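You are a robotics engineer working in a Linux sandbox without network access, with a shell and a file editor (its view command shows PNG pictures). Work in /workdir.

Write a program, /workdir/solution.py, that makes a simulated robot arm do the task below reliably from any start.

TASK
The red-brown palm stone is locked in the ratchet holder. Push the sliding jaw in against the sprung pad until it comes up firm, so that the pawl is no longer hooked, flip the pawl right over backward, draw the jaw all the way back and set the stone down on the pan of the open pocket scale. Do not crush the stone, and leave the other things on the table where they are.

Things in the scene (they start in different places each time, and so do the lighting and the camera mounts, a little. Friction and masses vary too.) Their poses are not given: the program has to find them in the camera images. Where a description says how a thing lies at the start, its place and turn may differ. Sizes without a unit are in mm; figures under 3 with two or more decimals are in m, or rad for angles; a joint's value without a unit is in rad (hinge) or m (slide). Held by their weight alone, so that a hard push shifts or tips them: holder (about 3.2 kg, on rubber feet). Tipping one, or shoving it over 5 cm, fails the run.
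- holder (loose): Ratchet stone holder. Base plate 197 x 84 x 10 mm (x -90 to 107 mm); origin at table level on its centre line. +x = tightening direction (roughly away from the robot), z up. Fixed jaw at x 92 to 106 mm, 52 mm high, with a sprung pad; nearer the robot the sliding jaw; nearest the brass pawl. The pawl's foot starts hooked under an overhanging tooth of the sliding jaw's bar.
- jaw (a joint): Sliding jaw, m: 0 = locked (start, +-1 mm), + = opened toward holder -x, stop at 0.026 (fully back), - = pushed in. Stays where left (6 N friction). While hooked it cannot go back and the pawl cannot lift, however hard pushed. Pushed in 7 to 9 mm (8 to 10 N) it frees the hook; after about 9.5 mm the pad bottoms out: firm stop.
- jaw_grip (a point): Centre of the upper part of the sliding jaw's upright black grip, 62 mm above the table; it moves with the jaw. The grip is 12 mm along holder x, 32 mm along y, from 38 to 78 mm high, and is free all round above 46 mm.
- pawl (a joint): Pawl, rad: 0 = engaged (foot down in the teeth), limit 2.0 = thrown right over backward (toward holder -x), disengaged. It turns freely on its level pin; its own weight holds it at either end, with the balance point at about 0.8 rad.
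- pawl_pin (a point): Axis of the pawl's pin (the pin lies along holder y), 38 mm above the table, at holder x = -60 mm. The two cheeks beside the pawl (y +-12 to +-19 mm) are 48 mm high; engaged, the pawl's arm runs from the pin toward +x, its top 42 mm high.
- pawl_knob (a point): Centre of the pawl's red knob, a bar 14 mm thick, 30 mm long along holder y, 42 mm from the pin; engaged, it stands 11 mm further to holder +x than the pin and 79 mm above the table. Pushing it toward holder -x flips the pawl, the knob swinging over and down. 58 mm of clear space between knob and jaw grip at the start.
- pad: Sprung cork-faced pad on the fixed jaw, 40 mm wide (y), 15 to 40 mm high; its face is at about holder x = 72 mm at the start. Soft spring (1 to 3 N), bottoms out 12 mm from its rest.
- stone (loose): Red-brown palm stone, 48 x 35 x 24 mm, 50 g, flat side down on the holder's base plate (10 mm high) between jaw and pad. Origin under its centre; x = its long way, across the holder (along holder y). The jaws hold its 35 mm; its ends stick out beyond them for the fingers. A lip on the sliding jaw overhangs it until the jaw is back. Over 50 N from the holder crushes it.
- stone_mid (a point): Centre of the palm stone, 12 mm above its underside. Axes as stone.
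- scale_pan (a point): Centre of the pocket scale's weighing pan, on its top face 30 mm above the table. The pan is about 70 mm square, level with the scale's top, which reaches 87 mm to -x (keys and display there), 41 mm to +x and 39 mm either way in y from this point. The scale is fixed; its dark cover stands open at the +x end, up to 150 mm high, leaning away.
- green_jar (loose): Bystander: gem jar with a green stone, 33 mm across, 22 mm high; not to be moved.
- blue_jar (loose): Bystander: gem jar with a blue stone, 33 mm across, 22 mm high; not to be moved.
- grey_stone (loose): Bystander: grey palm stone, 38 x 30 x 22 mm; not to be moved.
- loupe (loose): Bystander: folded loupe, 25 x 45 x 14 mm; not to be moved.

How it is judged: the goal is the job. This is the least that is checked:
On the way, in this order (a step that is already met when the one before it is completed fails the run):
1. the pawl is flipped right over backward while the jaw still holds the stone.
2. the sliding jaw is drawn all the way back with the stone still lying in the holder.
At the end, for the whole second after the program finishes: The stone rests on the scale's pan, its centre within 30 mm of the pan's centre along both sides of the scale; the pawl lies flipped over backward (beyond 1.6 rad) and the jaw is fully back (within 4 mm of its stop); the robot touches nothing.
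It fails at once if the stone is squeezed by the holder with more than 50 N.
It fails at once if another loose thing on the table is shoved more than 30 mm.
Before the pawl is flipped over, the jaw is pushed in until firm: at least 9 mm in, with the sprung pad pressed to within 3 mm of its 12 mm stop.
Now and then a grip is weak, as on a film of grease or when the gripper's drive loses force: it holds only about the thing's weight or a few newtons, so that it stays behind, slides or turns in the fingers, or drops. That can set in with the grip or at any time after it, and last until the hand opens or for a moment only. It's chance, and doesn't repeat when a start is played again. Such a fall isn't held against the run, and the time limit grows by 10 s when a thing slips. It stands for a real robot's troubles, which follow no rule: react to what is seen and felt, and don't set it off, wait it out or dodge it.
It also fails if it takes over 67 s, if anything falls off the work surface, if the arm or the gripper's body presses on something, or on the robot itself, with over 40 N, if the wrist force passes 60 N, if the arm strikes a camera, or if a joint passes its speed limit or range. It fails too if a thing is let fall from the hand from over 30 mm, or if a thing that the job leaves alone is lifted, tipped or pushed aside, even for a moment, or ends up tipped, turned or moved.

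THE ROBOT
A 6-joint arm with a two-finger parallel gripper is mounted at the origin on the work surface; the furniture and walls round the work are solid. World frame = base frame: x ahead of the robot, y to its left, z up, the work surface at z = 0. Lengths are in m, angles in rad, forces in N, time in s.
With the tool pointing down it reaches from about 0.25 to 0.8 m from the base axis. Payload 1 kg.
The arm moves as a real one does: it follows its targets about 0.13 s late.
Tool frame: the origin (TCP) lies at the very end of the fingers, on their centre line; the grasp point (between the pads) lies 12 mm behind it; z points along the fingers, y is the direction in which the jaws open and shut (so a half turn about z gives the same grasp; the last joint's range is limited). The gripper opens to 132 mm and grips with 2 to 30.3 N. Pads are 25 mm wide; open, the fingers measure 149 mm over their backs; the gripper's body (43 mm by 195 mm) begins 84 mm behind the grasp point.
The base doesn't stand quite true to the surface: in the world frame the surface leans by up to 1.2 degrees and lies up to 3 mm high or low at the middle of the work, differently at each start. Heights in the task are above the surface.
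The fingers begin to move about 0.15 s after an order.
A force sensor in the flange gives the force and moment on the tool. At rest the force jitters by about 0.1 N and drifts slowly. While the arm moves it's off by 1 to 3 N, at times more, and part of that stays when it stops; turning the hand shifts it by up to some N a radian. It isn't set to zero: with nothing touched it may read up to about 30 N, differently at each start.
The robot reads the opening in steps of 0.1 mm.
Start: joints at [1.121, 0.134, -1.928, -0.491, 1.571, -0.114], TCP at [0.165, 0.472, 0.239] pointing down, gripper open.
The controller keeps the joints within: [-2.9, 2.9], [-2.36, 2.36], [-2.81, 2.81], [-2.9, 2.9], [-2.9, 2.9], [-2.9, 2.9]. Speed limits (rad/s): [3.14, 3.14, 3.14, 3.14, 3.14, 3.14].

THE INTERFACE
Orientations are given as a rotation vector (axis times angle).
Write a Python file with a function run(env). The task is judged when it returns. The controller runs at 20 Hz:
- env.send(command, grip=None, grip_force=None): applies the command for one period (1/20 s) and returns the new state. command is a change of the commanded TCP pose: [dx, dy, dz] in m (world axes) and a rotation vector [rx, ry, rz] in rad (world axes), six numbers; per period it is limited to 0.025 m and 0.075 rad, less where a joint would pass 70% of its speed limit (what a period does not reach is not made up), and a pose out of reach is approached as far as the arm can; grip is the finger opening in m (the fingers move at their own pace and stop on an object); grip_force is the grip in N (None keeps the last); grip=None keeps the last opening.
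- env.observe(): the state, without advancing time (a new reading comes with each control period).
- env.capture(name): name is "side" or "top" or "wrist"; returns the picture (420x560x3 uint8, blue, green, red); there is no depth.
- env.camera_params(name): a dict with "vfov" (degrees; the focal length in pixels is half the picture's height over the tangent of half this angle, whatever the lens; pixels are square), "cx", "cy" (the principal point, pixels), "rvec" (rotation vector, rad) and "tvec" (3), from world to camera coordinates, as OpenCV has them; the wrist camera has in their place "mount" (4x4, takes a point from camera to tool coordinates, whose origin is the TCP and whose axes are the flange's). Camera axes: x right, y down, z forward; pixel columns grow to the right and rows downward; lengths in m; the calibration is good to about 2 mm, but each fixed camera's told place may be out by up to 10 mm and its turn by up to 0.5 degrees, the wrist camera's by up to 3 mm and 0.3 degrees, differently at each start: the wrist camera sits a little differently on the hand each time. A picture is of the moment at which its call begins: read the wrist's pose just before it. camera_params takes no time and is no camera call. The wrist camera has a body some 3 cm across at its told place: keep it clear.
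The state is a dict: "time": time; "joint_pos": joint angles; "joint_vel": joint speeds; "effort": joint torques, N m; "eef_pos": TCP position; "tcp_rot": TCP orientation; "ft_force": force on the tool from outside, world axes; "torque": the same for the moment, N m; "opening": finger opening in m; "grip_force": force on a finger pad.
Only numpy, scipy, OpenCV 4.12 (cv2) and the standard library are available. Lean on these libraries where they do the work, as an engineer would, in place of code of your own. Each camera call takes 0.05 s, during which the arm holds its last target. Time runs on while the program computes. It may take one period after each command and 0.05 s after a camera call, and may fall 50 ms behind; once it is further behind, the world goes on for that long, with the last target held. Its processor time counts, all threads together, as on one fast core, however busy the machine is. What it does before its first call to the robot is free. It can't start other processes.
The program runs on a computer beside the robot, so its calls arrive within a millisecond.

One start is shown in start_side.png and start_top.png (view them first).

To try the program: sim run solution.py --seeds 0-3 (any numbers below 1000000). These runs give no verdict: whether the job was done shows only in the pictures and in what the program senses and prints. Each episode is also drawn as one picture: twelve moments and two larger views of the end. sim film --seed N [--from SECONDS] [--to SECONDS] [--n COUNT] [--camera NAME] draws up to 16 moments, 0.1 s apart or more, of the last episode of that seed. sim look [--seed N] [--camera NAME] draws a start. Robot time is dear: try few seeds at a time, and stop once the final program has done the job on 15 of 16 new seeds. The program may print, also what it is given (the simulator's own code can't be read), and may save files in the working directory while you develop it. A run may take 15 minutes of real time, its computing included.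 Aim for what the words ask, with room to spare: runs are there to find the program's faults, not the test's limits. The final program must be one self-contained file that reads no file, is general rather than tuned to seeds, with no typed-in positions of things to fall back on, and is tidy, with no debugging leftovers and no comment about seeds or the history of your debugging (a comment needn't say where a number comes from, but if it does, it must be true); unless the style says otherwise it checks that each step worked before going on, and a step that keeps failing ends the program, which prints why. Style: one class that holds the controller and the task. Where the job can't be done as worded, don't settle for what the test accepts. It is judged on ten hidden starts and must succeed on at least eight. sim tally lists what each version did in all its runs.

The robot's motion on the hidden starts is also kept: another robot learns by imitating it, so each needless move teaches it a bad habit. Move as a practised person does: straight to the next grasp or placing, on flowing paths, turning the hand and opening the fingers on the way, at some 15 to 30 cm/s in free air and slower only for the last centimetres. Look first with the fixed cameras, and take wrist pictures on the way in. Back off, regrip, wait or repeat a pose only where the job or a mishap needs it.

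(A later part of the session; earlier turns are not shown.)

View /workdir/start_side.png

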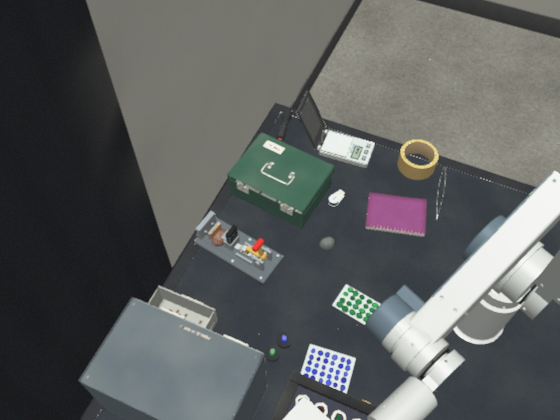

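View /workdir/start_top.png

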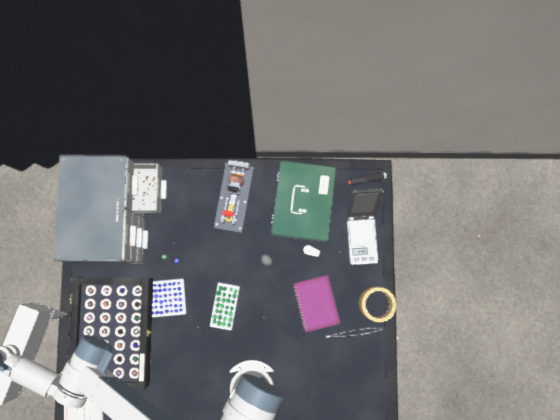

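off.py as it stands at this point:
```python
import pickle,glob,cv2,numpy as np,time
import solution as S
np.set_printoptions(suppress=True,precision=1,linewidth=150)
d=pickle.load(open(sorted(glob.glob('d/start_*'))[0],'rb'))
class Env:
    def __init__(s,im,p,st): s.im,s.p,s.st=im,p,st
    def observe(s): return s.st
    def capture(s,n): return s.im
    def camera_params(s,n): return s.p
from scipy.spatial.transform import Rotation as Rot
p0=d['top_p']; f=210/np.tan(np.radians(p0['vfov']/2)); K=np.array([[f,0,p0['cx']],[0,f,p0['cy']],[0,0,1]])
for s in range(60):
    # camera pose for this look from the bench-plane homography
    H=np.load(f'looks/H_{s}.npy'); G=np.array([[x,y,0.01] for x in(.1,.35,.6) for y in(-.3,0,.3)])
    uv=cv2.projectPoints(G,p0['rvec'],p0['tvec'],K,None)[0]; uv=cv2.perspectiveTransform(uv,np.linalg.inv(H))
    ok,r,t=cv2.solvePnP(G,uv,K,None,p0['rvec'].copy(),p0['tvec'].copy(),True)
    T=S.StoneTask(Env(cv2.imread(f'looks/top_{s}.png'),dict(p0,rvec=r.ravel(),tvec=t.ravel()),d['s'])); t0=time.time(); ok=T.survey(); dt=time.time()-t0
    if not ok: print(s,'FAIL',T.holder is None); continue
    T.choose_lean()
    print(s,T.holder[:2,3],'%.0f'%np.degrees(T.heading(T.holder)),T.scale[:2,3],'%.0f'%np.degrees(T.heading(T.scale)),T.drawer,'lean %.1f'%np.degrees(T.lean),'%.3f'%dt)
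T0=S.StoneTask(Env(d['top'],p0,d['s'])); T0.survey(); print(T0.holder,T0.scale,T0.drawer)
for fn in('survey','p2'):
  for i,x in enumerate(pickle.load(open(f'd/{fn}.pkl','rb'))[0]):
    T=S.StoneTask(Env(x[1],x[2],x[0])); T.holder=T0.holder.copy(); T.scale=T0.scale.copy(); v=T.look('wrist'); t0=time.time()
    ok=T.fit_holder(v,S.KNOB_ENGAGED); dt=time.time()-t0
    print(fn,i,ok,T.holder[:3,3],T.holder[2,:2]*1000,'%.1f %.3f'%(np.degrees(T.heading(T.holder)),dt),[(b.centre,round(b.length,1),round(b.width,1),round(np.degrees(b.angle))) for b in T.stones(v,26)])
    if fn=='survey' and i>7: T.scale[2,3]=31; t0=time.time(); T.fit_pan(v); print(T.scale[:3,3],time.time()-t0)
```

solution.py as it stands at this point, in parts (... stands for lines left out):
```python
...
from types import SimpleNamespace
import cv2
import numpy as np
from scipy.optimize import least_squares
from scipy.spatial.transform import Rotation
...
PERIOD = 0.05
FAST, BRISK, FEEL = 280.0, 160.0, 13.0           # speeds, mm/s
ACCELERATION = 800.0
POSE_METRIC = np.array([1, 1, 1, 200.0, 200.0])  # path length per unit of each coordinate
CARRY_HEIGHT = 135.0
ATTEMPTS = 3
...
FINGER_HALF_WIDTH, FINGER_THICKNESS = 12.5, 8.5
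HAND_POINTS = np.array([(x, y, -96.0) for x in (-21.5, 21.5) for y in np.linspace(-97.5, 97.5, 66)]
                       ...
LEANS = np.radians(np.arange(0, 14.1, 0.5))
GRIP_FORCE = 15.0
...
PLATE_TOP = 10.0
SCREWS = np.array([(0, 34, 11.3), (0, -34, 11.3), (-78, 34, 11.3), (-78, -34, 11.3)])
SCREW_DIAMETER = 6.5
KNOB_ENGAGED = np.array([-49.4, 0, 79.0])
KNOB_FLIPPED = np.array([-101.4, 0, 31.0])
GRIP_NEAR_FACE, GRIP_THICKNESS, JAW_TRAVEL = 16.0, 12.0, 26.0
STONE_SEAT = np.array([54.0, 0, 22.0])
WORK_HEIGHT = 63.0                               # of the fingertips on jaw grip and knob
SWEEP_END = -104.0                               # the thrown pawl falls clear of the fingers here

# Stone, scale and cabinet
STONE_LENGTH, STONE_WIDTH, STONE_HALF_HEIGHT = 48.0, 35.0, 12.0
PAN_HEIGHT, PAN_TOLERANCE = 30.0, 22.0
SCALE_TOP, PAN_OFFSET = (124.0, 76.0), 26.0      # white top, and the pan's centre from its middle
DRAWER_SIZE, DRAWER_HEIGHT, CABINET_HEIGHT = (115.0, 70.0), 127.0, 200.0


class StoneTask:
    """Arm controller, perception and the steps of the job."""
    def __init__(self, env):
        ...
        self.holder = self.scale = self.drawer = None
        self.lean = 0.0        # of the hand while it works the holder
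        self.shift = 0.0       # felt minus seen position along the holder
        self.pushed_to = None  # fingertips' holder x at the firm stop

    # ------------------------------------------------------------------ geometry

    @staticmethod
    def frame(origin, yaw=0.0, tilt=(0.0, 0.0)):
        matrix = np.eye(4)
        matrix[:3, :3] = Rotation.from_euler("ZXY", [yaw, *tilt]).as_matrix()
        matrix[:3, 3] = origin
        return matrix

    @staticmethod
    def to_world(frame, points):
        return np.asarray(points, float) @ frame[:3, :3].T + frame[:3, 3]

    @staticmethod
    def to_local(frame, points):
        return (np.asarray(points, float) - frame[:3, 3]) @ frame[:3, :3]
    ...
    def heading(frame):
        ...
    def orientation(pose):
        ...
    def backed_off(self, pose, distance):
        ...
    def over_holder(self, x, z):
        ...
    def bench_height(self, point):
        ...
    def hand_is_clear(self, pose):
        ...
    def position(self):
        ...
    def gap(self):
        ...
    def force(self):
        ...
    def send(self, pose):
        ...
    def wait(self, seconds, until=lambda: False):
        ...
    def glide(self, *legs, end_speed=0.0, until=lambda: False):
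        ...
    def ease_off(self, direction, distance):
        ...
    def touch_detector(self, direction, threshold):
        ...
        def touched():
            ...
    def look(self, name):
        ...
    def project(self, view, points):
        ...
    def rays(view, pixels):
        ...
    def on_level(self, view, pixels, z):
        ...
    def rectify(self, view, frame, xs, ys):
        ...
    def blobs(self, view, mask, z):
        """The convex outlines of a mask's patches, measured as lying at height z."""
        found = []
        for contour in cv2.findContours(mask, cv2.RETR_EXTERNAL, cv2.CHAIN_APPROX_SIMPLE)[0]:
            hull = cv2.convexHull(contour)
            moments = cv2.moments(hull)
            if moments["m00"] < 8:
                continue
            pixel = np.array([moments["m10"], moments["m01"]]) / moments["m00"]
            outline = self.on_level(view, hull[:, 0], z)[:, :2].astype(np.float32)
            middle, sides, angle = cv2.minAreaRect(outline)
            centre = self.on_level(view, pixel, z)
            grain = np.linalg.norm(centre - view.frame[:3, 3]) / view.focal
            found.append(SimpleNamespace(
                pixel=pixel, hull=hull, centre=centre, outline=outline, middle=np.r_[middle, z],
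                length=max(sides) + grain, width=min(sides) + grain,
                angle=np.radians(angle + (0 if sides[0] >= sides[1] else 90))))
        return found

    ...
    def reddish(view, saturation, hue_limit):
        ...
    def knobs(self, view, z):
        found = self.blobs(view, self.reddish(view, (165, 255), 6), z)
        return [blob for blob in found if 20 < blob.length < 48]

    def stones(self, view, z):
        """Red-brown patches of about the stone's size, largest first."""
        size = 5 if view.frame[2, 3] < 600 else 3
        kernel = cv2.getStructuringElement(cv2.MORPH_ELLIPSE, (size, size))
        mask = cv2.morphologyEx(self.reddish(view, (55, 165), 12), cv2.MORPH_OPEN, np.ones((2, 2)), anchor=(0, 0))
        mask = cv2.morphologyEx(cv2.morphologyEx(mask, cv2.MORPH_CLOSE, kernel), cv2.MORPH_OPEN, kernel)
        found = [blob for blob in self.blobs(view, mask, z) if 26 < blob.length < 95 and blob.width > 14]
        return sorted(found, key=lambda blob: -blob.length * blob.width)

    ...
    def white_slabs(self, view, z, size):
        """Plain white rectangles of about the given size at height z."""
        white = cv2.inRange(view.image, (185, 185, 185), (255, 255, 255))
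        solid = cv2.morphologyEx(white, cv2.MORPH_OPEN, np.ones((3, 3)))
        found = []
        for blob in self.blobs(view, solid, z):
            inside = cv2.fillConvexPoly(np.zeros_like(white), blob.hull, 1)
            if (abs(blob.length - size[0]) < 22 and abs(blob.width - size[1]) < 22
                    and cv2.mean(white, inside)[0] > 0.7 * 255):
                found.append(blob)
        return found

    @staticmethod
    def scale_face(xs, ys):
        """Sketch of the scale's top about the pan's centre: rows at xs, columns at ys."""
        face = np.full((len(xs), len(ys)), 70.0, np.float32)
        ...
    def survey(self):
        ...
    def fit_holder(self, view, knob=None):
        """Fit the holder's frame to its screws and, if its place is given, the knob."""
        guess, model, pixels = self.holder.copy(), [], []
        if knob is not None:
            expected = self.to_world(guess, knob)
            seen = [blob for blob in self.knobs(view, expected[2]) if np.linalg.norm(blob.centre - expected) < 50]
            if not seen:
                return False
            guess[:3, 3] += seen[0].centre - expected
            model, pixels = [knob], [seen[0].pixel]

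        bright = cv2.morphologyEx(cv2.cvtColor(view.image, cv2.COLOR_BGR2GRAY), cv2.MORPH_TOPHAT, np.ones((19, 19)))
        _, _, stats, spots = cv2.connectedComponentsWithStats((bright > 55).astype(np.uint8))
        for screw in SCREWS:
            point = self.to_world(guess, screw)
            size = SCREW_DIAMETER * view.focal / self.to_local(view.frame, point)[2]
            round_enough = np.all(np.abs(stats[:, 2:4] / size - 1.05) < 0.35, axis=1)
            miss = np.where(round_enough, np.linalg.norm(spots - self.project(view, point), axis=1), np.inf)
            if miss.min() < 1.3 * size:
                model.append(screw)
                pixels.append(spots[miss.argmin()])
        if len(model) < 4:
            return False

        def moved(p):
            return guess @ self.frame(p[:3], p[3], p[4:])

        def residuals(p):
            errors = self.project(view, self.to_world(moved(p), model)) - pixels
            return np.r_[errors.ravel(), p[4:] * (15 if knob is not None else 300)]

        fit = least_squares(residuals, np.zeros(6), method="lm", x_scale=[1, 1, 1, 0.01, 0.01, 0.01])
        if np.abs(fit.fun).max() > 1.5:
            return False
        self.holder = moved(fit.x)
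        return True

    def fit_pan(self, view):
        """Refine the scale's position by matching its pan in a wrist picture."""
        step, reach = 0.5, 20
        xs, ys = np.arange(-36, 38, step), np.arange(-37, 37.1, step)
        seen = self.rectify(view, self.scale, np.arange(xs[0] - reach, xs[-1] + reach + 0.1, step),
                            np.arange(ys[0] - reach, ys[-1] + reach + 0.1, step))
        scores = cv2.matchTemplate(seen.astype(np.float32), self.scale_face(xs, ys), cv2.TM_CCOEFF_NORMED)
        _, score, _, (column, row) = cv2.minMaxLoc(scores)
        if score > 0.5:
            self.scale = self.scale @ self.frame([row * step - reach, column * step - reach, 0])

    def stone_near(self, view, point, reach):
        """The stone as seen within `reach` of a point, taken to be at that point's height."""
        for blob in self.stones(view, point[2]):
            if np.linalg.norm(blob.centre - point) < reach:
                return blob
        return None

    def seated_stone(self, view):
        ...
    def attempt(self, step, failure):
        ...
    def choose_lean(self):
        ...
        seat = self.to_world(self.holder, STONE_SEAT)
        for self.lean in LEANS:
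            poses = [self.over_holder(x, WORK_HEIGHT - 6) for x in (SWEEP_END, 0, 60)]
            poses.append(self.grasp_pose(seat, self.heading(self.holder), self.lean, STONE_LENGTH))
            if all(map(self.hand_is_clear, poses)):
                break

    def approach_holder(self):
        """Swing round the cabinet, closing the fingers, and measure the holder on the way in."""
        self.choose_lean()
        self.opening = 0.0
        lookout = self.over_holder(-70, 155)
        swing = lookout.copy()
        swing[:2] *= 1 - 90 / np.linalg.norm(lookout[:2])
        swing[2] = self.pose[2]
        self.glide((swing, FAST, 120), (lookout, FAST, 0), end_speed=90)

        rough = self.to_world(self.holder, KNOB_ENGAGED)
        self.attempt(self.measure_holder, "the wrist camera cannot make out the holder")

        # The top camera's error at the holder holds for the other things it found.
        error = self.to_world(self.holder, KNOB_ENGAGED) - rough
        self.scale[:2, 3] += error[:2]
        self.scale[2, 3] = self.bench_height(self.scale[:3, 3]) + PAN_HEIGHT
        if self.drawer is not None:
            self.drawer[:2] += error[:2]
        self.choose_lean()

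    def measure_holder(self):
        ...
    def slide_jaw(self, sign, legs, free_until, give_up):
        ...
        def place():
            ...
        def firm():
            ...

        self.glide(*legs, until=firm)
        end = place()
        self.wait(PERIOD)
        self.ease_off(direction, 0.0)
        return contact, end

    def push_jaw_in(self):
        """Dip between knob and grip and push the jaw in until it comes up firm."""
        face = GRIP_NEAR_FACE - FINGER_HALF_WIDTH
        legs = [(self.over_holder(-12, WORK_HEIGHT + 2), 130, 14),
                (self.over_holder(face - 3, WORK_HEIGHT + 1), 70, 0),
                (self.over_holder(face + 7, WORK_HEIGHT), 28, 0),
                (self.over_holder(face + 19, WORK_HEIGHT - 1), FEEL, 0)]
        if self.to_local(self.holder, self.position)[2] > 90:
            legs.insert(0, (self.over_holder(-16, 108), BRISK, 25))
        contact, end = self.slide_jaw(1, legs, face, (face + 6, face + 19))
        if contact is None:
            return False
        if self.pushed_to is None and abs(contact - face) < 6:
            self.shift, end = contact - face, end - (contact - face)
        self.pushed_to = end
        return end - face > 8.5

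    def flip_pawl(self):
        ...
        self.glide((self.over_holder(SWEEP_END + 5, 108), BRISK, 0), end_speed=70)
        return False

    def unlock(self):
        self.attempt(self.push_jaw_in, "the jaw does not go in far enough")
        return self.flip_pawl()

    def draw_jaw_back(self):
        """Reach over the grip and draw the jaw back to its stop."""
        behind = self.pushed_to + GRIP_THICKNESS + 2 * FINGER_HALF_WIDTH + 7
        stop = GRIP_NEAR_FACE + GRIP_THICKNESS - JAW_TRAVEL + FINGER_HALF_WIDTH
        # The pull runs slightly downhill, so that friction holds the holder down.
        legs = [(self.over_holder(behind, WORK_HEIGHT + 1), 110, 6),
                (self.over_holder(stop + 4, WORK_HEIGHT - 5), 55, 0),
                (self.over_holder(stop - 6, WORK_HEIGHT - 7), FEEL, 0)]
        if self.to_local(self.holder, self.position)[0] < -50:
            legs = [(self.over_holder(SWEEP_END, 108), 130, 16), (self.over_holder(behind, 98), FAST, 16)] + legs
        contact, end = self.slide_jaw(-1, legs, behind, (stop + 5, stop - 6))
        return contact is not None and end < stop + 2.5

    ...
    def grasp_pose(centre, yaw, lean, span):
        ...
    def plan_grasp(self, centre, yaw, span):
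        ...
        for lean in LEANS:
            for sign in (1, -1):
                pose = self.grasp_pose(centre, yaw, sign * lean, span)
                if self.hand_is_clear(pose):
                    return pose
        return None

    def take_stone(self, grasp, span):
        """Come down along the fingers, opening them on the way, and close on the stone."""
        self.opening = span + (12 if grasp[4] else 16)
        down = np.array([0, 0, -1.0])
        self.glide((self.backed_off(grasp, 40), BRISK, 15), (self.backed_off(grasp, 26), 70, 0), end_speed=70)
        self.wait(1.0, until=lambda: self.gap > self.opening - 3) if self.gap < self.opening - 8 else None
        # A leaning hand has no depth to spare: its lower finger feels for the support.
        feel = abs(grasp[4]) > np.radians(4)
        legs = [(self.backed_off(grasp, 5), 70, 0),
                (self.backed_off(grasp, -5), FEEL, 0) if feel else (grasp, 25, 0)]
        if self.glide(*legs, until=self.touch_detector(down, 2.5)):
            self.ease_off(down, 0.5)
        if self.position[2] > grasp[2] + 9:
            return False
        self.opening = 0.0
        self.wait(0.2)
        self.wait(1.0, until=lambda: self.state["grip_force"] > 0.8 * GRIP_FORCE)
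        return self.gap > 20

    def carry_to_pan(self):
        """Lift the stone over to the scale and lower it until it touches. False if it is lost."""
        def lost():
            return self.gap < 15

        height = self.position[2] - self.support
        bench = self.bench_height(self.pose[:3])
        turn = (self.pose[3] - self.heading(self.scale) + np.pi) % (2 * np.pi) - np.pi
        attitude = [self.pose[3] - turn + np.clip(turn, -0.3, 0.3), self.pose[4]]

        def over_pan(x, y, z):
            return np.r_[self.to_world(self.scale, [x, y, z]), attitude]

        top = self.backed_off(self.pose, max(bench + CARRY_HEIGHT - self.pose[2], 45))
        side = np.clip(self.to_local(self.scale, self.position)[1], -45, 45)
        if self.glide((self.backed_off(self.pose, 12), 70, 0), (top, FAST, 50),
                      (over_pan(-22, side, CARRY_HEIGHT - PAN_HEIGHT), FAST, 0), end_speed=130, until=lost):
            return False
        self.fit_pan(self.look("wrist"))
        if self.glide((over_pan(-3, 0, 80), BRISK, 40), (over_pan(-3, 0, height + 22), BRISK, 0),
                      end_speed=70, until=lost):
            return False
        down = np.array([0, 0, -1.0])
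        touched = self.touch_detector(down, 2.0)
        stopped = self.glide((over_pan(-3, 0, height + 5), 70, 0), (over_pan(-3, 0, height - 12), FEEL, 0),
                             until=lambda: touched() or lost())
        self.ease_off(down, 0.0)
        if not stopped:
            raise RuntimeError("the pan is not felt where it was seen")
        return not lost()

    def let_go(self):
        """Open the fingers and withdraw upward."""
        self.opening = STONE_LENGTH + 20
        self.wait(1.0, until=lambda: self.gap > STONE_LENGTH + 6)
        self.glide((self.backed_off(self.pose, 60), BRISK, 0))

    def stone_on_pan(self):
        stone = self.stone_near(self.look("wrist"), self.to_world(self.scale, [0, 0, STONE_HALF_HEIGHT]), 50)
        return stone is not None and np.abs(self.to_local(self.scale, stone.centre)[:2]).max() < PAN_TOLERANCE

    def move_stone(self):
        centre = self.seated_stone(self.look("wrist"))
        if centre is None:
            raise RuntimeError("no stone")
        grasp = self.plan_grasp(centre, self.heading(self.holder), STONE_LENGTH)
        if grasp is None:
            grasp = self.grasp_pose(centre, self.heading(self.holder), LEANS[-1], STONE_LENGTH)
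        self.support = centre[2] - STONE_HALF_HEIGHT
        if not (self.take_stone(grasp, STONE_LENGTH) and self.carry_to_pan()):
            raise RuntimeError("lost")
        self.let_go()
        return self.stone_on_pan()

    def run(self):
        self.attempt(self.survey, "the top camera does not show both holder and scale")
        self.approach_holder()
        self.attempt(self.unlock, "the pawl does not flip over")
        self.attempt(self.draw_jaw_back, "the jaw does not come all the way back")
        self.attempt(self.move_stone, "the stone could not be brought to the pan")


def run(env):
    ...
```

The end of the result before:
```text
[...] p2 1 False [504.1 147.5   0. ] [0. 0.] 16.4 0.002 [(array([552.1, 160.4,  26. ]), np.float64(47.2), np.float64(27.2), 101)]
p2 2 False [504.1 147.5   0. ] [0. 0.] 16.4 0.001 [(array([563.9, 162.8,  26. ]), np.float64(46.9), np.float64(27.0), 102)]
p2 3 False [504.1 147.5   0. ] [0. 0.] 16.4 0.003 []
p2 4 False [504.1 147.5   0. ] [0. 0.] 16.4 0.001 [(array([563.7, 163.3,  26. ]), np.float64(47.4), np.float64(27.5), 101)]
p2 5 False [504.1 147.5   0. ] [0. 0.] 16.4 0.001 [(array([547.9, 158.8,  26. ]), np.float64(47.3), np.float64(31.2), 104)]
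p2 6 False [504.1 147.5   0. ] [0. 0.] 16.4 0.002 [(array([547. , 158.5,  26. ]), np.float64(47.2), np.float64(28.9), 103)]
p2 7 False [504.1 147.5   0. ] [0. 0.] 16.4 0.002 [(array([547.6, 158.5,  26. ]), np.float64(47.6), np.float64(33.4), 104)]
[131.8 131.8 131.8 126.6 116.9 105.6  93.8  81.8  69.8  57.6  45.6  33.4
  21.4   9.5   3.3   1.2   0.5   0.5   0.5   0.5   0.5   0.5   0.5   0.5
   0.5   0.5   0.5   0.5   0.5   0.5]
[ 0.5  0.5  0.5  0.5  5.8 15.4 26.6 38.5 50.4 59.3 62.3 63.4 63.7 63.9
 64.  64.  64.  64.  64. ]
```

```bash
cd /workdir; python3 - <<'E'
import cv2,numpy as np,pickle
np.set_printoptions(linewidth=200)
rows=[];T=[]
for s in (0,1,4,5,6,8,13,21,30,48,51,20):
    im=cv2.imread(f'looks/top_{s}.png'); a=im.astype(int)
    red=(a[...,2]-np.maximum(a[...,0],a[...,1])>90)&(a[...,1]<100); red[:150]=0; red[260:]=0; red[:,:160]=0; red[:,290:]=0
    v,u=np.argwhere(red).mean(0).astype(int); c=im[v-60:v+15,u-25:u+25]
    b=c.astype(float); r=np.clip((b[...,2]-b[...,1])*3+60,0,255); y=np.clip((b[...,1]-b[...,0])*3+60,0,255)
    T.append(np.vstack([cv2.resize(x,None,fx=3,fy=3,interpolation=0) for x in (c,cv2.cvtColor(r.astype(np.uint8),8),cv2.cvtColor(y.astype(np.uint8),8))]))
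    h=cv2.cvtColor(c,cv2.COLOR_BGR2HSV); m=(b[...,2]-b[...,1]>18); m1=m.copy(); m1[45:]=0; m2=(b[...,2]-b[...,1]>90); 
    hh=(h[...,0].astype(int)+90)%180-90
    print(s,'stone H',np.percentile(hh[m1],[10,50,90]),'S',np.percentile(h[...,1][m1],[10,50,90]),m1.sum(),np.median(c[m1],0),'knob',np.percentile(hh[m2],[10,50,90]),np.percentile(h[...,1][m2],[10,50,90]))
cv2.imwrite('c.png',np.hstack(T))
s,l=pickle.load(open('d/p2.pkl','rb')); im=s[5][1]; h=cv2.cvtColor(im,cv2.COLOR_BGR2HSV)
for n,(v0,v1,u0,u1) in {'stone':(160,200,240,300),'cork':(150,153,240,305)}.items():
    c=h[v0:v1,u0:u1].reshape(-1,3); print(n,np.percentile(c,[2,10,50,90,98],axis=0).T)
E
```

View /workdir/c.png

```text
0 stone H [ 5.  8. 14.] S [61.5 82.  92.5] 136 [116.5 126.5 166. ] knob [0.  1.  2.9] [132.2 163.  174.8]
1 stone H [ 6.  9. 16.] S [65. 88. 97.] 144 [111.  127.5 173. ] knob [0. 1. 4.] [145.5 164.5 174.5]
4 stone H [ 3.  6. 14.] S [59. 76. 89.] 145 [119. 129. 173.] knob [0.  1.  4.4] [137.  154.  167.4]
5 stone H [ 2.2  6.  14. ] S [55.4 73.  89.8] 143 [111. 119. 158.] knob [0. 1. 3.] [141.4 159.  171. ]
6 stone H [ 2.5  5.5 15. ] S [59.  69.  77.5] 126 [115.  123.  159.5] knob [-1.  1.  2.] [138. 154. 167.]
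8 stone H [ 5.  8. 15.] S [62.7 83.5 98. ] 138 [105.5 119.  162. ] knob [0. 2. 4.] [141. 160. 175.]
13 stone H [ 3.  6. 15.] S [58.  72.  87.7] 134 [114.  123.5 161.5] knob [-0.6  1.   2.6] [144.4 154.  164.2]
21 stone H [ 3.  6. 13.] S [50.  71.5 84. ] 138 [116.5 125.  168. ] knob [-1.  1.  3.] [135. 155. 169.]
30 stone H [ 3.  6. 13.] S [52. 76. 87.] 136 [124.  131.5 178. ] knob [0. 1. 2.] [138.  161.5 168. ]
48 stone H [ 4.  7. 14.] S [59.2 76.  93.8] 133 [114. 124. 165.] knob [0. 1. 3.] [139.  158.  174.4]
51 stone H [ 3.  6. 13.] S [53.8 72.  91. ] 139 [108. 117. 151.] knob [0. 2. 4.] [132.5 159.  168.5]
20 stone H [ 5.  8. 13.] S [64.9 82.  96. ] 150 [117.  129.5 169.5] knob [1. 1. 3.] [137.8 173.5 178. ]
stone [[  3.   4.   7.  14.  18.]
 [ 71.  81. 100. 107. 110.]
 [147. 162. 192. 229. 239.]]
cork [[ 15.    17.    21.    25.    26.  ]
 [ 88.    92.4  107.   119.   123.36]
 [225.   237.   246.   249.   251.  ]]
```

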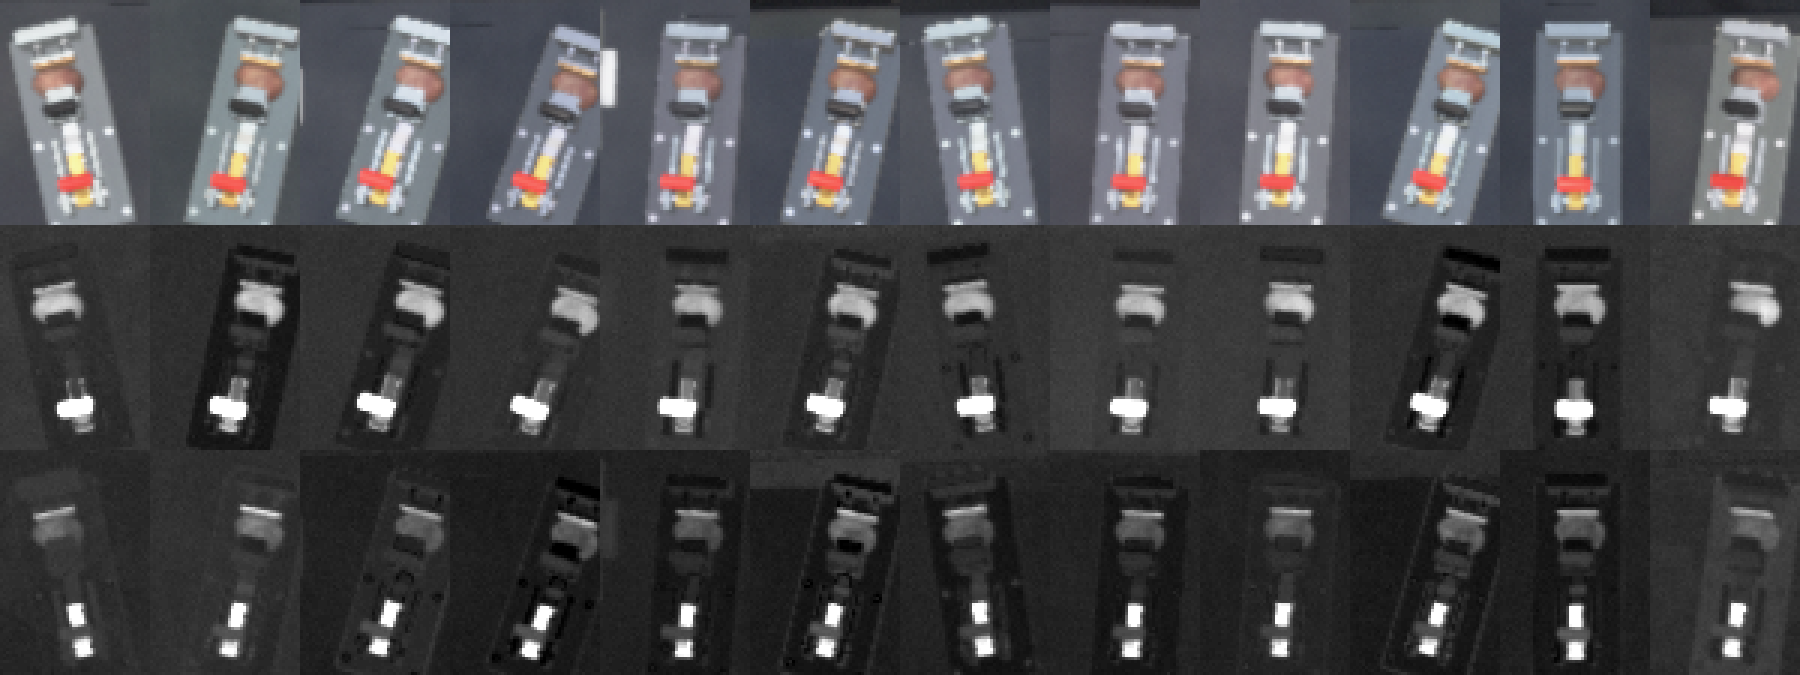

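```bash
cd /workdir; sed -i 's/self.reddish(view, (165, 255), 6)/self.reddish(view, (132, 255), 6)/; s/self.reddish(view, (55, 165), 12)/self.reddish(view, (45, 132), 13)/; s/miss.min() < 1.3 \* size/miss.min() < 1.6 * size/' solution.py
python3 off.py | cut -c1-150; python3 - <<'E'
import cv2,numpy as np
T=[]
for s in (0,20,30,33,51,24):
    im=cv2.imread(f'looks/top_{s}.png'); H=np.load(f'looks/H_{s}.npy'); u,v=cv2.perspectiveTransform(np.float32([[[148,185]]]),np.linalg.inv(H))[0,0].astype(int)
    c=im[v-40:v+40,u-30:u+30]; w=cv2.inRange(c,(185,)*3,(255,)*3); o=cv2.morphologyEx(w,cv2.MORPH_OPEN,np.ones((3,3)))
    T.append(np.vstack([cv2.resize(x,None,fx=5,fy=5,interpolation=0) for x in (c,cv2.cvtColor(w//2+o//2,8))]))
cv2.imwrite('c.png',np.hstack(T))
E
```

View /workdir/c.png

```text
0 [503.6 148.4] 16 [ 446.6 -364.3] -19 [553.  254.1 127. ] lean 9.5 0.052
1 [495.2  74.2] -12 [ 441.5 -322.6] 4 [553.3 252.9 127. ] lean 0.0 0.055
2 [522.2 140.8] -5 [ 430.8 -348.6] 1 [554.  256.8 127. ] lean 0.0 0.032
3 [524.3  94.6] 22 [ 417.2 -327.2] -2 [554.5 254.9 127. ] lean 0.0 0.037
4 [530.  158.5] -17 [ 454.  -328.5] 4 [553.9 255.3 127. ] lean 0.0 0.056
5 [517.8 114.8] -19 [ 436.4 -337.1] 10 [552.7 255.8 127. ] lean 0.0 0.035
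6 [514.2 178.5] -3 [ 393.4 -303.6] 10 [553.8 255.1 127. ] lean 11.5 0.038
7 [511.1 204. ] 6 [ 412.7 -343.2] -6 [554.7 255.6 127. ] lean 14.0 0.044
8 [534.9  51.3] -12 [ 400.2 -331.9] 3 [553.3 254.6 127. ] lean 0.0 0.052
9 [547.  129.6] -1 [ 420.3 -349.2] 6 [552.  255.5 127. ] lean 0.0 0.030
10 [492.4  83.2] 7 [ 448.6 -336.8] 3 [553.3 253.9 127. ] lean 0.0 0.036
11 [540.8  40.1] -10 [ 416.5 -331.4] -12 [552.6 254.3 127. ] lean 0.0 0.039
12 [543.9 133. ] -9 [ 386.7 -330.1] -12 [552.3 254.3 127. ] lean 0.0 0.039
13 [542.4 173. ] 9 [ 409.3 -316.4] -7 [553.9 254.8 127. ] lean 12.0 0.045
14 [478.2 128.6] 4 [ 442.1 -350. ] 4 [553.4 253.7 127. ] lean 0.0 0.043
15 [472.4 104.2] -20 [ 443.8 -304.5] 9 [552.8 255.4 127. ] lean 0.0 0.041
16 [532.8  70.9] 6 [ 400.2 -316.9] 1 [552.9 255.9 127. ] lean 0.0 0.028
17 [511.3  82.6] 1 [ 408.5 -317.2] 11 [554.3 256.  127. ] lean 0.0 0.041
18 [530.8 188.7] -24 [ 412.9 -311.5] 8 [553.5 255.7 127. ] lean 14.0 0.030
19 [541.8 110.1] 0 [ 454.5 -332.2] -2 [554.  253.5 127. ] lean 0.0 0.038
20 [542.3 144.4] -9 [ 429.3 -349.4] -19 None lean 0.0 0.047
21 [533.   66.5] 1 [ 403.6 -325.3] -14 [553.8 253.  127. ] lean 0.0 0.055
22 [510.6  93.6] -10 [ 431.7 -357.4] -11 [554.1 255.4 127. ] lean 0.0 0.038
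23 [533.5 158.7] -22 [ 415.9 -337.2] -6 [554.  256.8 127. ] lean 0.0 0.045
24 [518.4 159.5] 16 [ 436.5 -341.7] -19 [554.6 256.6 127. ] lean 11.5 0.028
25 [537.4 126.1] -14 [ 440.6 -302.2] 4 [551.7 255.4 127. ] lean 0.0 0.029
26 [530.3  47.4] -3 [ 425.4 -336.9] -2 [554.9 253.9 127. ] lean 0.0 0.052
27 [521.3 179.5] 2 [ 418.8 -342.1] 8 [554.  253.4 127. ] lean 12.0 0.041
28 [542.5 122.2] 6 [ 412.6 -318.3] -18 [553.  252.6 127. ] lean 0.0 0.040
29 [498.9  77. ] -2 [ 446.3 -319.7] 7 [552.7 256.6 127. ] lean 0.0 0.041
30 [482.3  90.3] -1 [ 409.7 -322.5] -8 [553.8 250.4 127. ] lean 0.0 0.043
31 [539.4 116. ] 4 [ 390.4 -298.3] 10 [553.4 255.7 127. ] lean 0.0 0.041
32 [497.6 205.9] 4 [ 412.3 -321.6] 8 [554.2 255.  127. ] lean 14.0 0.043
33 [509.8 116.8] 2 [ 406.8 -357.8] -10 [554.6 251.4 127. ] lean 0.0 0.040
34 [519.9  41. ] -0 [ 451.8 -326.8] -15 [554.8 256.5 127. ] lean 0.0 0.029
35 [540.1 154.7] 21 [ 446.1 -351.9] -9 [555.5 256.5 127. ] lean 11.0 0.037
36 [499.8  65.4] 35 [ 426.8 -310.2] -15 [553.4 254.4 127. ] lean 0.0 0.026
37 [496.4 151.2] 18 [ 448.6 -324. ] -16 [554.1 255.2 127. ] lean 11.0 0.020
38 [529.1  54.7] -14 [ 399.9 -349.9] 1 [555.5 254.2 127. ] lean 0.0 0.037
39 [507.4 165.2] 1 [ 439.8 -324.7] -14 [553.7 257.5 127. ] lean 8.5 0.026
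40 [528.5 129.3] -27 [ 397.7 -357.3] -19 [553.8 254.7 127. ] lean 0.0 0.029
41 [536.3 202.5] 2 [ 443.8 -310.9] -6 [554.4 256.3 127. ] lean 14.0 0.028
42 [504.2  93.4] -5 [ 417.  -301.8] 6 [554.9 253.7 127. ] lean 0.0 0.025
43 [502.9 135.2] 39 [ 452.9 -311.4] -12 [553.9 255.4 127. ] lean 8.0 0.037
44 [503.5 111.7] 13 [ 456.5 -329.1] 8 [553.4 256.2 127. ] lean 0.0 0.031
45 [483.4 115.1] 7 [ 431.4 -309.5] -4 [553.2 253.1 127. ] lean 0.0 0.034
46 [528.7  26.5] -13 [ 447.5 -334.2] -18 [552.2 255.1 127. ] lean 0.0 0.025
47 [527.5 115.6] -10 [ 442.7 -309.2] 5 [553.5 254.2 127. ] lean 0.0 0.041
48 [524.1  42.2] -14 [ 397.9 -353.2] -8 [553.8 254.4 127. ] lean 0.0 0.034
49 [503.5 179.1] 14 [ 454.3 -321.4] 1 [552.7 255.4 127. ] lean 13.5 0.036
50 [494.7 146.2] 21 [ 458.7 -341.1] -16 [553.2 255.4 127. ] lean 10.0 0.030
51 [503.5  24.3] -0 [ 451.1 -310.4] 4 [554.1 256.4 127. ] lean 0.0 0.029
52 [513.4  93.1] -24 [ 452.3 -337.1] -18 [553.2 254.9 127. ] lean 0.0 0.031
53 [477.2 141.9] 25 [ 410.9 -338.8] -1 [553.1 254.9 127. ] lean 9.5 0.031
54 [535.4  41.8] 10 [ 422.2 -321.8] -14 [553.2 254.5 127. ] lean 0.0 0.024
55 [538.8  63.2] -1 [ 416.2 -328.9] -9 [553.  258.1 127. ] lean 0.0 0.040
56 [529.5  97.2] 7 [ 392.5 -328.6] -18 [553.3 253.8 127. ] lean 0.0 0.031
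57 [536.6 137.7] 4 [ 402.7 -323.6] 10 [552.4 254.3 127. ] lean 0.0 0.034
58 [493.3 152.6] -20 [ 427.3 -344.4] -6 [554.9 255.8 127. ] lean 0.0 0.035
59 [537.6  92.7] -22 [ 419.7 -317.4] -5 [552.9 254.8 127. ] lean 0.0 0.040
[[  1.   -0.3   0.  503.6]
 [  0.3   1.    0.  148.4]
 [  0.    0.    1.    0. ]
 [  0.    0.    0.    1. ]] [[   0.9    0.3    0.   446.6]
 [  -0.3    0.9    0.  -364.3]
 [   0.     0.     1.    30. ]
 [   0.     0.     0.     1. ]] [553.  254.1 127. ]
survey 0 True [497.1 145.5   4.1] [-7.4 16.3] 13.7 0.012 []
survey 1 True [497.2 144.8   4. ] [ 3.6 13.1] 13.7 0.006 [(array([552.4, 161.3,  26. ]), np.float64(47.2), np.float64(26.9), 103)]
survey 2 True [497.3 144.6   4.3] [ 2.1 14.8] 13.8 0.005 [(array([552.1, 160.8,  26. ]), np.float64(47.1), np.float64(27.7), 103)]
survey 3 True [497.5 144.3   4.6] [ 2.2 11.7] 13.8 0.006 [(array([551.2, 159.9,  26. ]), np.float64(47.4), np.float64(26.5), 104)]
survey 4 False [503.6 148.4   0. ] [0. 0.] 15.5 0.003 [(array([551.4, 156. ,  26. ]), np.float64(54.8), np.float64(33.0), 99)]
survey 5 True [496.7 145.4   3.5] [ 2.9 12.2] 13.8 0.009 [(array([551.6, 155.8,  26. ]), np.float64(56.1), np.float64(29.5), 80)]
survey 6 False [503.6 148.4   0. ] [0. 0.] 15.5 0.003 [(array([550.8, 155.9,  26. ]), np.float64(54.7), np.float64(30.3), 109)]
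survey 7 True [496.8 144.7   2.2] [-22.7  57.5] 13.6 0.009 [(array([551.9, 160.8,  26. ]), np.float64(47.6), np.float64(27.7), 102)]
survey 8 False [503.6 148.4   0. ] [0. 0.] 15.5 0.001 []
[ 439.8 -364.1   31. ] 0.04069638252258301
survey 9 False [503.6 148.4   0. ] [0. 0.] 15.5 0.001 []
[ 438.7 -364.2   31. ] 0.020251035690307617
p2 0 False [503.6 148.4   0. ] [0. 0.] 15.5 0.005 [(array([550.8, 160.1,  26. ]), np.float64(48.5), np.float64(28.9), 97)]
p2 1 False [503.6 148.4   0. ] [0. 0.] 15.5 0.002 [(array([552.2, 160.5,  26. ]), np.float64(47.8), np.float64(27.6), 101)]
p2 2 False [503.6 148.4   0. ] [0. 0.] 15.5 0.002 [(array([564. , 162.8,  26. ]), np.float64(47.0), np.float64(27.5), 102)]
p2 3 False [503.6 148.4   0. ] [0. 0.] 15.5 0.004 []
p2 4 False [503.6 148.4   0. ] [0. 0.] 15.5 0.001 [(array([563.8, 163.3,  26. ]), np.float64(47.4), np.float64(27.6), 101)]
p2 5 False [503.6 148.4   0. ] [0. 0.] 15.5 0.001 [(array([547.8, 158.9,  26. ]), np.float64(47.3), np.float64(31.2), 104)]
p2 6 False [503.6 148.4   0. ] [0. 0.] 15.5 0.001 [(array([546.9, 158.4,  26. ]), np.float64(47.6), np.float64(29.0), 103)]
p2 7 False [503.6 148.4   0. ] [0. 0.] 15.5 0.001 [(array([547.6, 158.5,  26. ]), np.float64(48.2), np.float64(33.4), 104)]
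```

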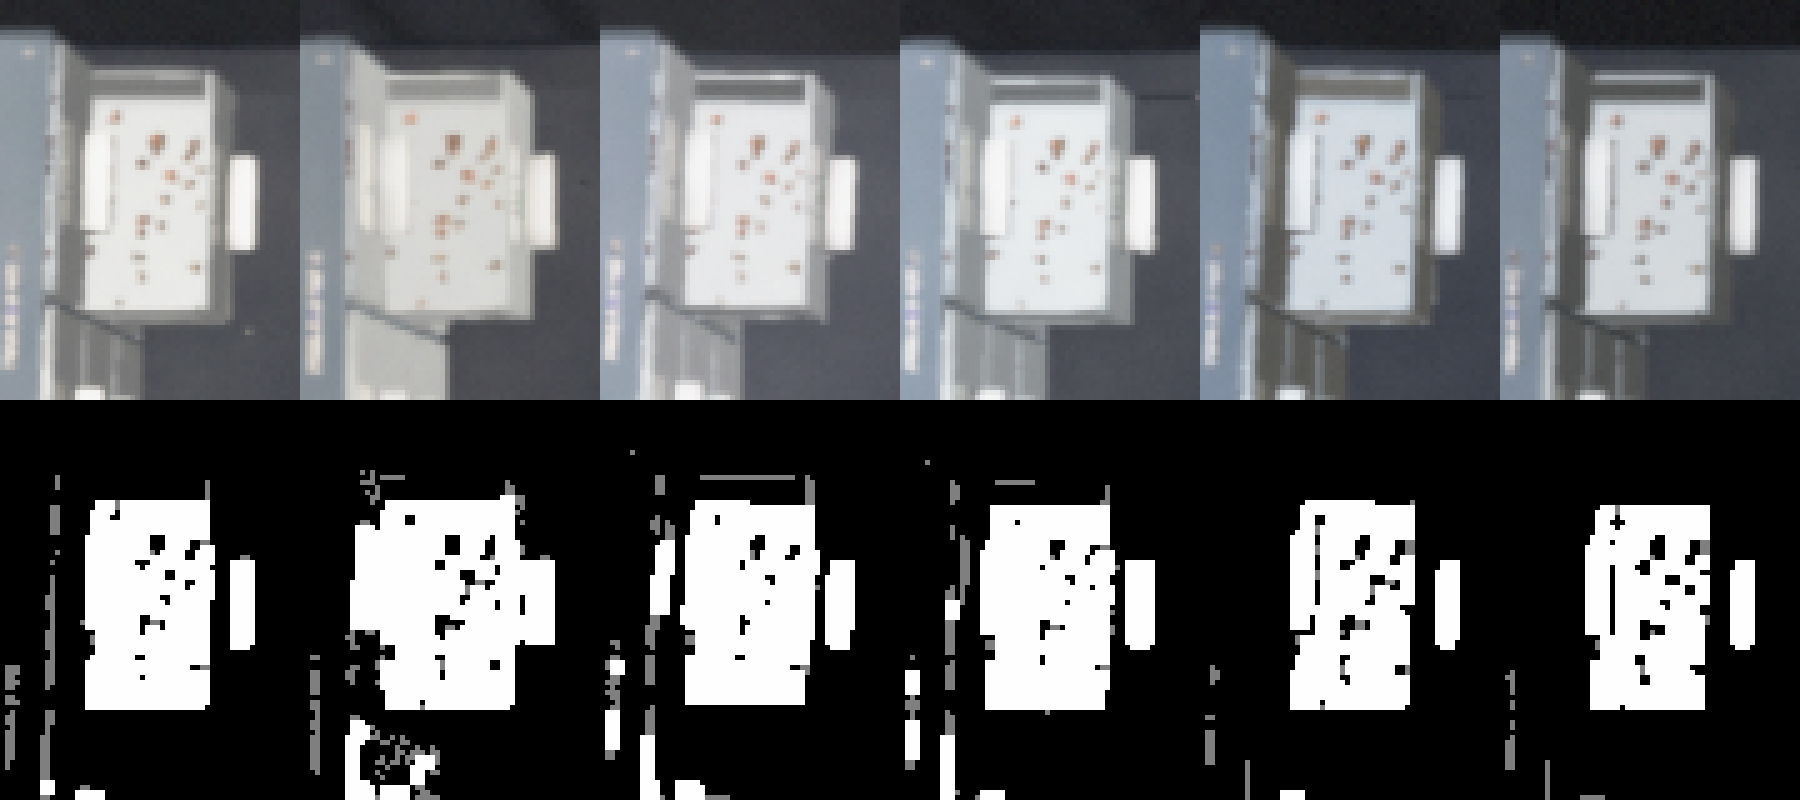

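```bash
cd /workdir; python3 - <<'E'
s=open('solution.py').read()
a=s.index('        white = cv2.inRange(view.image, (185'); b=s.index('    @staticmethod\n    def scale_face')
s=s[:a]+'''        found = []
        for level in (185, 195, 205, 215, 170):
            white = cv2.inRange(view.image, (level,) * 3, (255,) * 3)
            for blob in self.blobs(view, cv2.morphologyEx(white, cv2.MORPH_OPEN, np.ones((3, 3))), z):
                if abs(blob.length - size[0]) > 16 or abs(blob.width - size[1]) > 14:
                    continue
                inside = cv2.fillConvexPoly(np.zeros_like(white), blob.hull, 1)
                new = all(np.linalg.norm(blob.middle - other.middle) > 30 for other in found)
                if new and cv2.mean(white, inside)[0] > 0.7 * 255:
                    found.append(blob)
        return found

'''+s[b:]
a=s.index('        step, reach = 0.5, 20'); b=s.index('    def stone_near')
s=s[:a]+'''        reach = 20
        xs, ys = np.arange(-36.0, 39), np.arange(-37.0, 38)
        seen = self.rectify(view, self.scale, np.arange(xs[0] - reach, xs[-1] + reach + 1),
                            np.arange(ys[0] - reach, ys[-1] + reach + 1))
        scores = cv2.matchTemplate(seen.astype(np.float32), self.scale_face(xs, ys), cv2.TM_CCOEFF_NORMED)
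        _, score, _, (column, row) = cv2.minMaxLoc(scores)
        if score < 0.5:
            return
        self.scale = self.scale @ self.frame([row - reach, column - reach, 0])

        # The dark gaps on either side of the pan give its apparent width, and so its distance.
        gaps = []
        for side in (1, -1):
            ys = side * np.arange(30, 36.5, 0.1)
            profile = self.rectify(view, self.scale, np.arange(-12.0, 28), ys).mean(axis=0)
            dark = np.clip(profile.min() + 20 - profile, 0, None)
            gaps.append(dark @ ys / dark.sum())
        eye, centre = view.frame[:3, 3], self.to_world(self.scale, [0, np.mean(gaps), 0])
        centre = eye + (centre - eye) * PAN_WIDTH / (gaps[0] - gaps[1])
        if abs(centre[2] - self.scale[2, 3]) < 10:
            self.scale[:3, 3] = centre

'''+s[b:]
s=s.replace("PAN_HEIGHT, PAN_TOLERANCE = 30.0, 22.0","PAN_HEIGHT, PAN_WIDTH, PAN_TOLERANCE = 30.0, 66.4, 22.0")
s=s.replace("if np.linalg.norm(blob.centre - expected) < 50]","\n                    if blob.width > 11 and np.linalg.norm(blob.centre - expected) < 50]").replace("expected[2]) \n","expected[2])\n")
s=s.replace("(15 if knob","(25 if knob")
open('solution.py','w').write(s)
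E
python3 off.py | cut -c1-120 | grep -E "FAIL|None|^20 |^\[ 4|^7 |survey [1-3]"
cat > dbg_tail.py <<'E'


# ---- development logging
import pickle as _pk, time as _tm
_run = run
def run(env):
    log, shots, ev = [], [], []
    class P:
        def observe(s): return env.observe()
        def camera_params(s, n): return env.camera_params(n)
        def capture(s, n):
            st = env.observe(); im = env.capture(n); shots.append((st, im, env.camera_params(n), n)); return im
        def send(s, c, grip=None, grip_force=None):
            st = env.send(c, grip=grip, grip_force=grip_force); log.append((st, np.array(c), grip)); return st
    np.set_printoptions(suppress=True, precision=1, linewidth=170)
    fn = '/workdir/d/run_%d.pkl' % int(_tm.time() * 1000)
    def wrap(name):
        f = getattr(StoneTask, name, None)
        if f is None: return
        def g(self, *a, **k):
            r = f(self, *a, **k)
            p = self.to_local(self.holder, self.position) if self.holder is not None else None
            extra = ''
            if name == 'approach_holder': extra = (self.holder[:3, 3], round(np.degrees(self.heading(self.holder)), 1), self.holder[2, :2] * 1000, self.drawer, 'lean', round(np.degrees(self.lean), 1), 'scale', self.scale[:3, 3])
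            if name == 'fit_pan': extra = self.scale[:3, 3]
            if name == 'push_jaw_in': extra = ('shift', round(self.shift, 1), 'to', self.pushed_to)
            if name == 'take_stone': extra = (self.to_local(self.holder, a[0][:3]), round(np.degrees(a[0][4]), 1))
            if name == 'carry_to_pan': extra = ('pan', self.to_local(self.scale, self.position))
            print('%.2f' % self.state['time'], name, r if not hasattr(r, 'hull') else r.centre, p, 'gap %.1f' % self.gap, extra)
            ev.append((self.state['time'], name, None if self.holder is None else self.holder.copy()))
            return r
        setattr(StoneTask, name, g)
    for n in ('approach_holder', 'push_jaw_in', 'flip_pawl', 'slide_jaw', 'draw_jaw_back', 'take_stone', 'fit_pan', 'carry_to_pan', 'stone_on_pan', 'find_stone'): wrap(n)
    try:
        _run(P())
    finally:
        _pk.dump((shots, log, ev), open(fn, 'wb')); print(fn)
E
cat solution.py dbg_tail.py > dbg.py; sim run dbg.py --seeds 1; sim run dbg.py --seeds 7
```

```text
7 [511.1 204. ] 6 [ 412.7 -343.2] -6 [554.7 255.6 127. ] lean 14.0 0.109
20 [542.3 144.4] -9 [ 429.3 -349.4] -19 [551.  258.8 127. ] lean 0.0 0.106
survey 1 True [497.2 144.7   4. ] [ 3.3 12.3] 13.7 0.009 [(array([552.4, 161.3,  26. ]), np.float64(47.2), np.float64(26
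survey 2 True [497.3 144.6   4.3] [ 2.  14.3] 13.8 0.013 [(array([552.1, 160.8,  26. ]), np.float64(47.1), np.float64(27
survey 3 True [497.5 144.3   4.6] [ 2.1 11.2] 13.8 0.009 [(array([551.2, 159.9,  26. ]), np.float64(47.4), np.float64(26
[ 439.7 -362.9   33.2] 0.011553049087524414
[ 438.8 -364.1   34.1] 0.01095724105834961
seed 1: ran (17.7 s)
  peaks (forces smoothed over 0.04 s; joint_speed as a share of its limit): {'wrist_N': 27.97, 'joint_speed': 0.29}
  printed:
    2.80 approach_holder None [-94.2  -1.9 167.8] gap 0.5 (array([489.8,  76.3,  -1.3]), np.float64(-12.7), array([-18.3,  -8.9]), array([547.2, 255.4, 127. ]), 'lean', np.float64(0.0), 'scale', array([ 440.8, -319.7,   31.5]))
    5.05 slide_jaw (np.float64(3.6865916260748666), np.float64(16.22797774466065)) [16.8  0.6 63.7] gap 0.5 
    5.05 push_jaw_in True [16.8  0.6 63.7] gap 0.5 ('shift', np.float64(0.2), 'to', np.float64(16.041386118585784))
    6.50 flip_pawl True [-104.4   -0.3   80.1] gap 0.5 
    9.65 slide_jaw (np.float64(51.573787585000716), np.float64(13.870622279717423)) [13.9 -1.4 59.1] gap 0.5 
    9.65 draw_jaw_back True [13.9 -1.4 59.1] gap 0.5 
    11.20 take_stone True [55.2 -1.3 15.6] gap 45.8 (array([55.2, -1.5, 15. ]), np.float64(0.0))
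    13.45 fit_pan None [   4.4 -339.4  137.1] gap 45.8 [ 437.6 -321.8   34.6]
    15.50 carry_to_pan True [  34.1 -401.4   33.5] gap 45.8 ('pan', array([-2.4, -0.4,  0.3]))
    16.35 stone_on_pan True [  30.5 -400.3   85.7] gap 68.0 
    Done: the stone lies on the pan.
    /workdir/d/run_1799223316666.pkl
seed 1 drawn, picture: /workdir/pics/film_7_1.png
1 run
seed 7: ran (18.15 s)
  peaks (forces smoothed over 0.04 s; joint_speed as a share of its limit): {'wrist_N': 38.92, 'joint_speed': 0.29}
  printed:
    2.50 approach_holder None [-85.6  -6.2 163.5] gap 0.5 (array([503.8, 201. ,   5.3]), np.float64(5.8), array([7.5, 9.6]), array([544.7, 252.9, 127. ]), 'lean', np.float64(14.0), 'scale', array([ 412.8, -343.4,   29.1]))
    4.55 slide_jaw (np.float64(2.8041358118796613), np.float64(15.079081748130243)) [15.7  0.6 64.4] gap 0.5 
    4.55 push_jaw_in True [15.7  0.6 64.4] gap 0.5 ('shift', np.float64(-0.7), 'to', np.float64(15.774945936250582))
    6.00 flip_pawl True [-104.4   -0.    80.3] gap 0.5 
    9.15 slide_jaw (np.float64(51.17191905353186), np.float64(13.641722820981705)) [12.7 -2.  59.1] gap 0.5 
    9.15 draw_jaw_back True [12.7 -2.  59.1] gap 0.5 
    11.20 take_stone True [55.3  0.1 18.8] gap 44.0 (array([55.1, -0.4, 19.8]), np.float64(14.0))
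    13.90 fit_pan None [-148.4 -459.4  137.3] gap 44.0 [ 405.1 -342.3   30.1]
    15.95 carry_to_pan True [-156.7 -530.1   35. ] gap 44.0 ('pan', array([-2.3, -0.4,  3.9]))
    16.80 stone_on_pan True [-158.2 -539.8   82.7] gap 68.0 
    Done: the stone lies on the pan.
    /workdir/d/run_1799223367953.pkl
seed 7 drawn, picture: /workdir/pics/film_8_7.png
1 run
```

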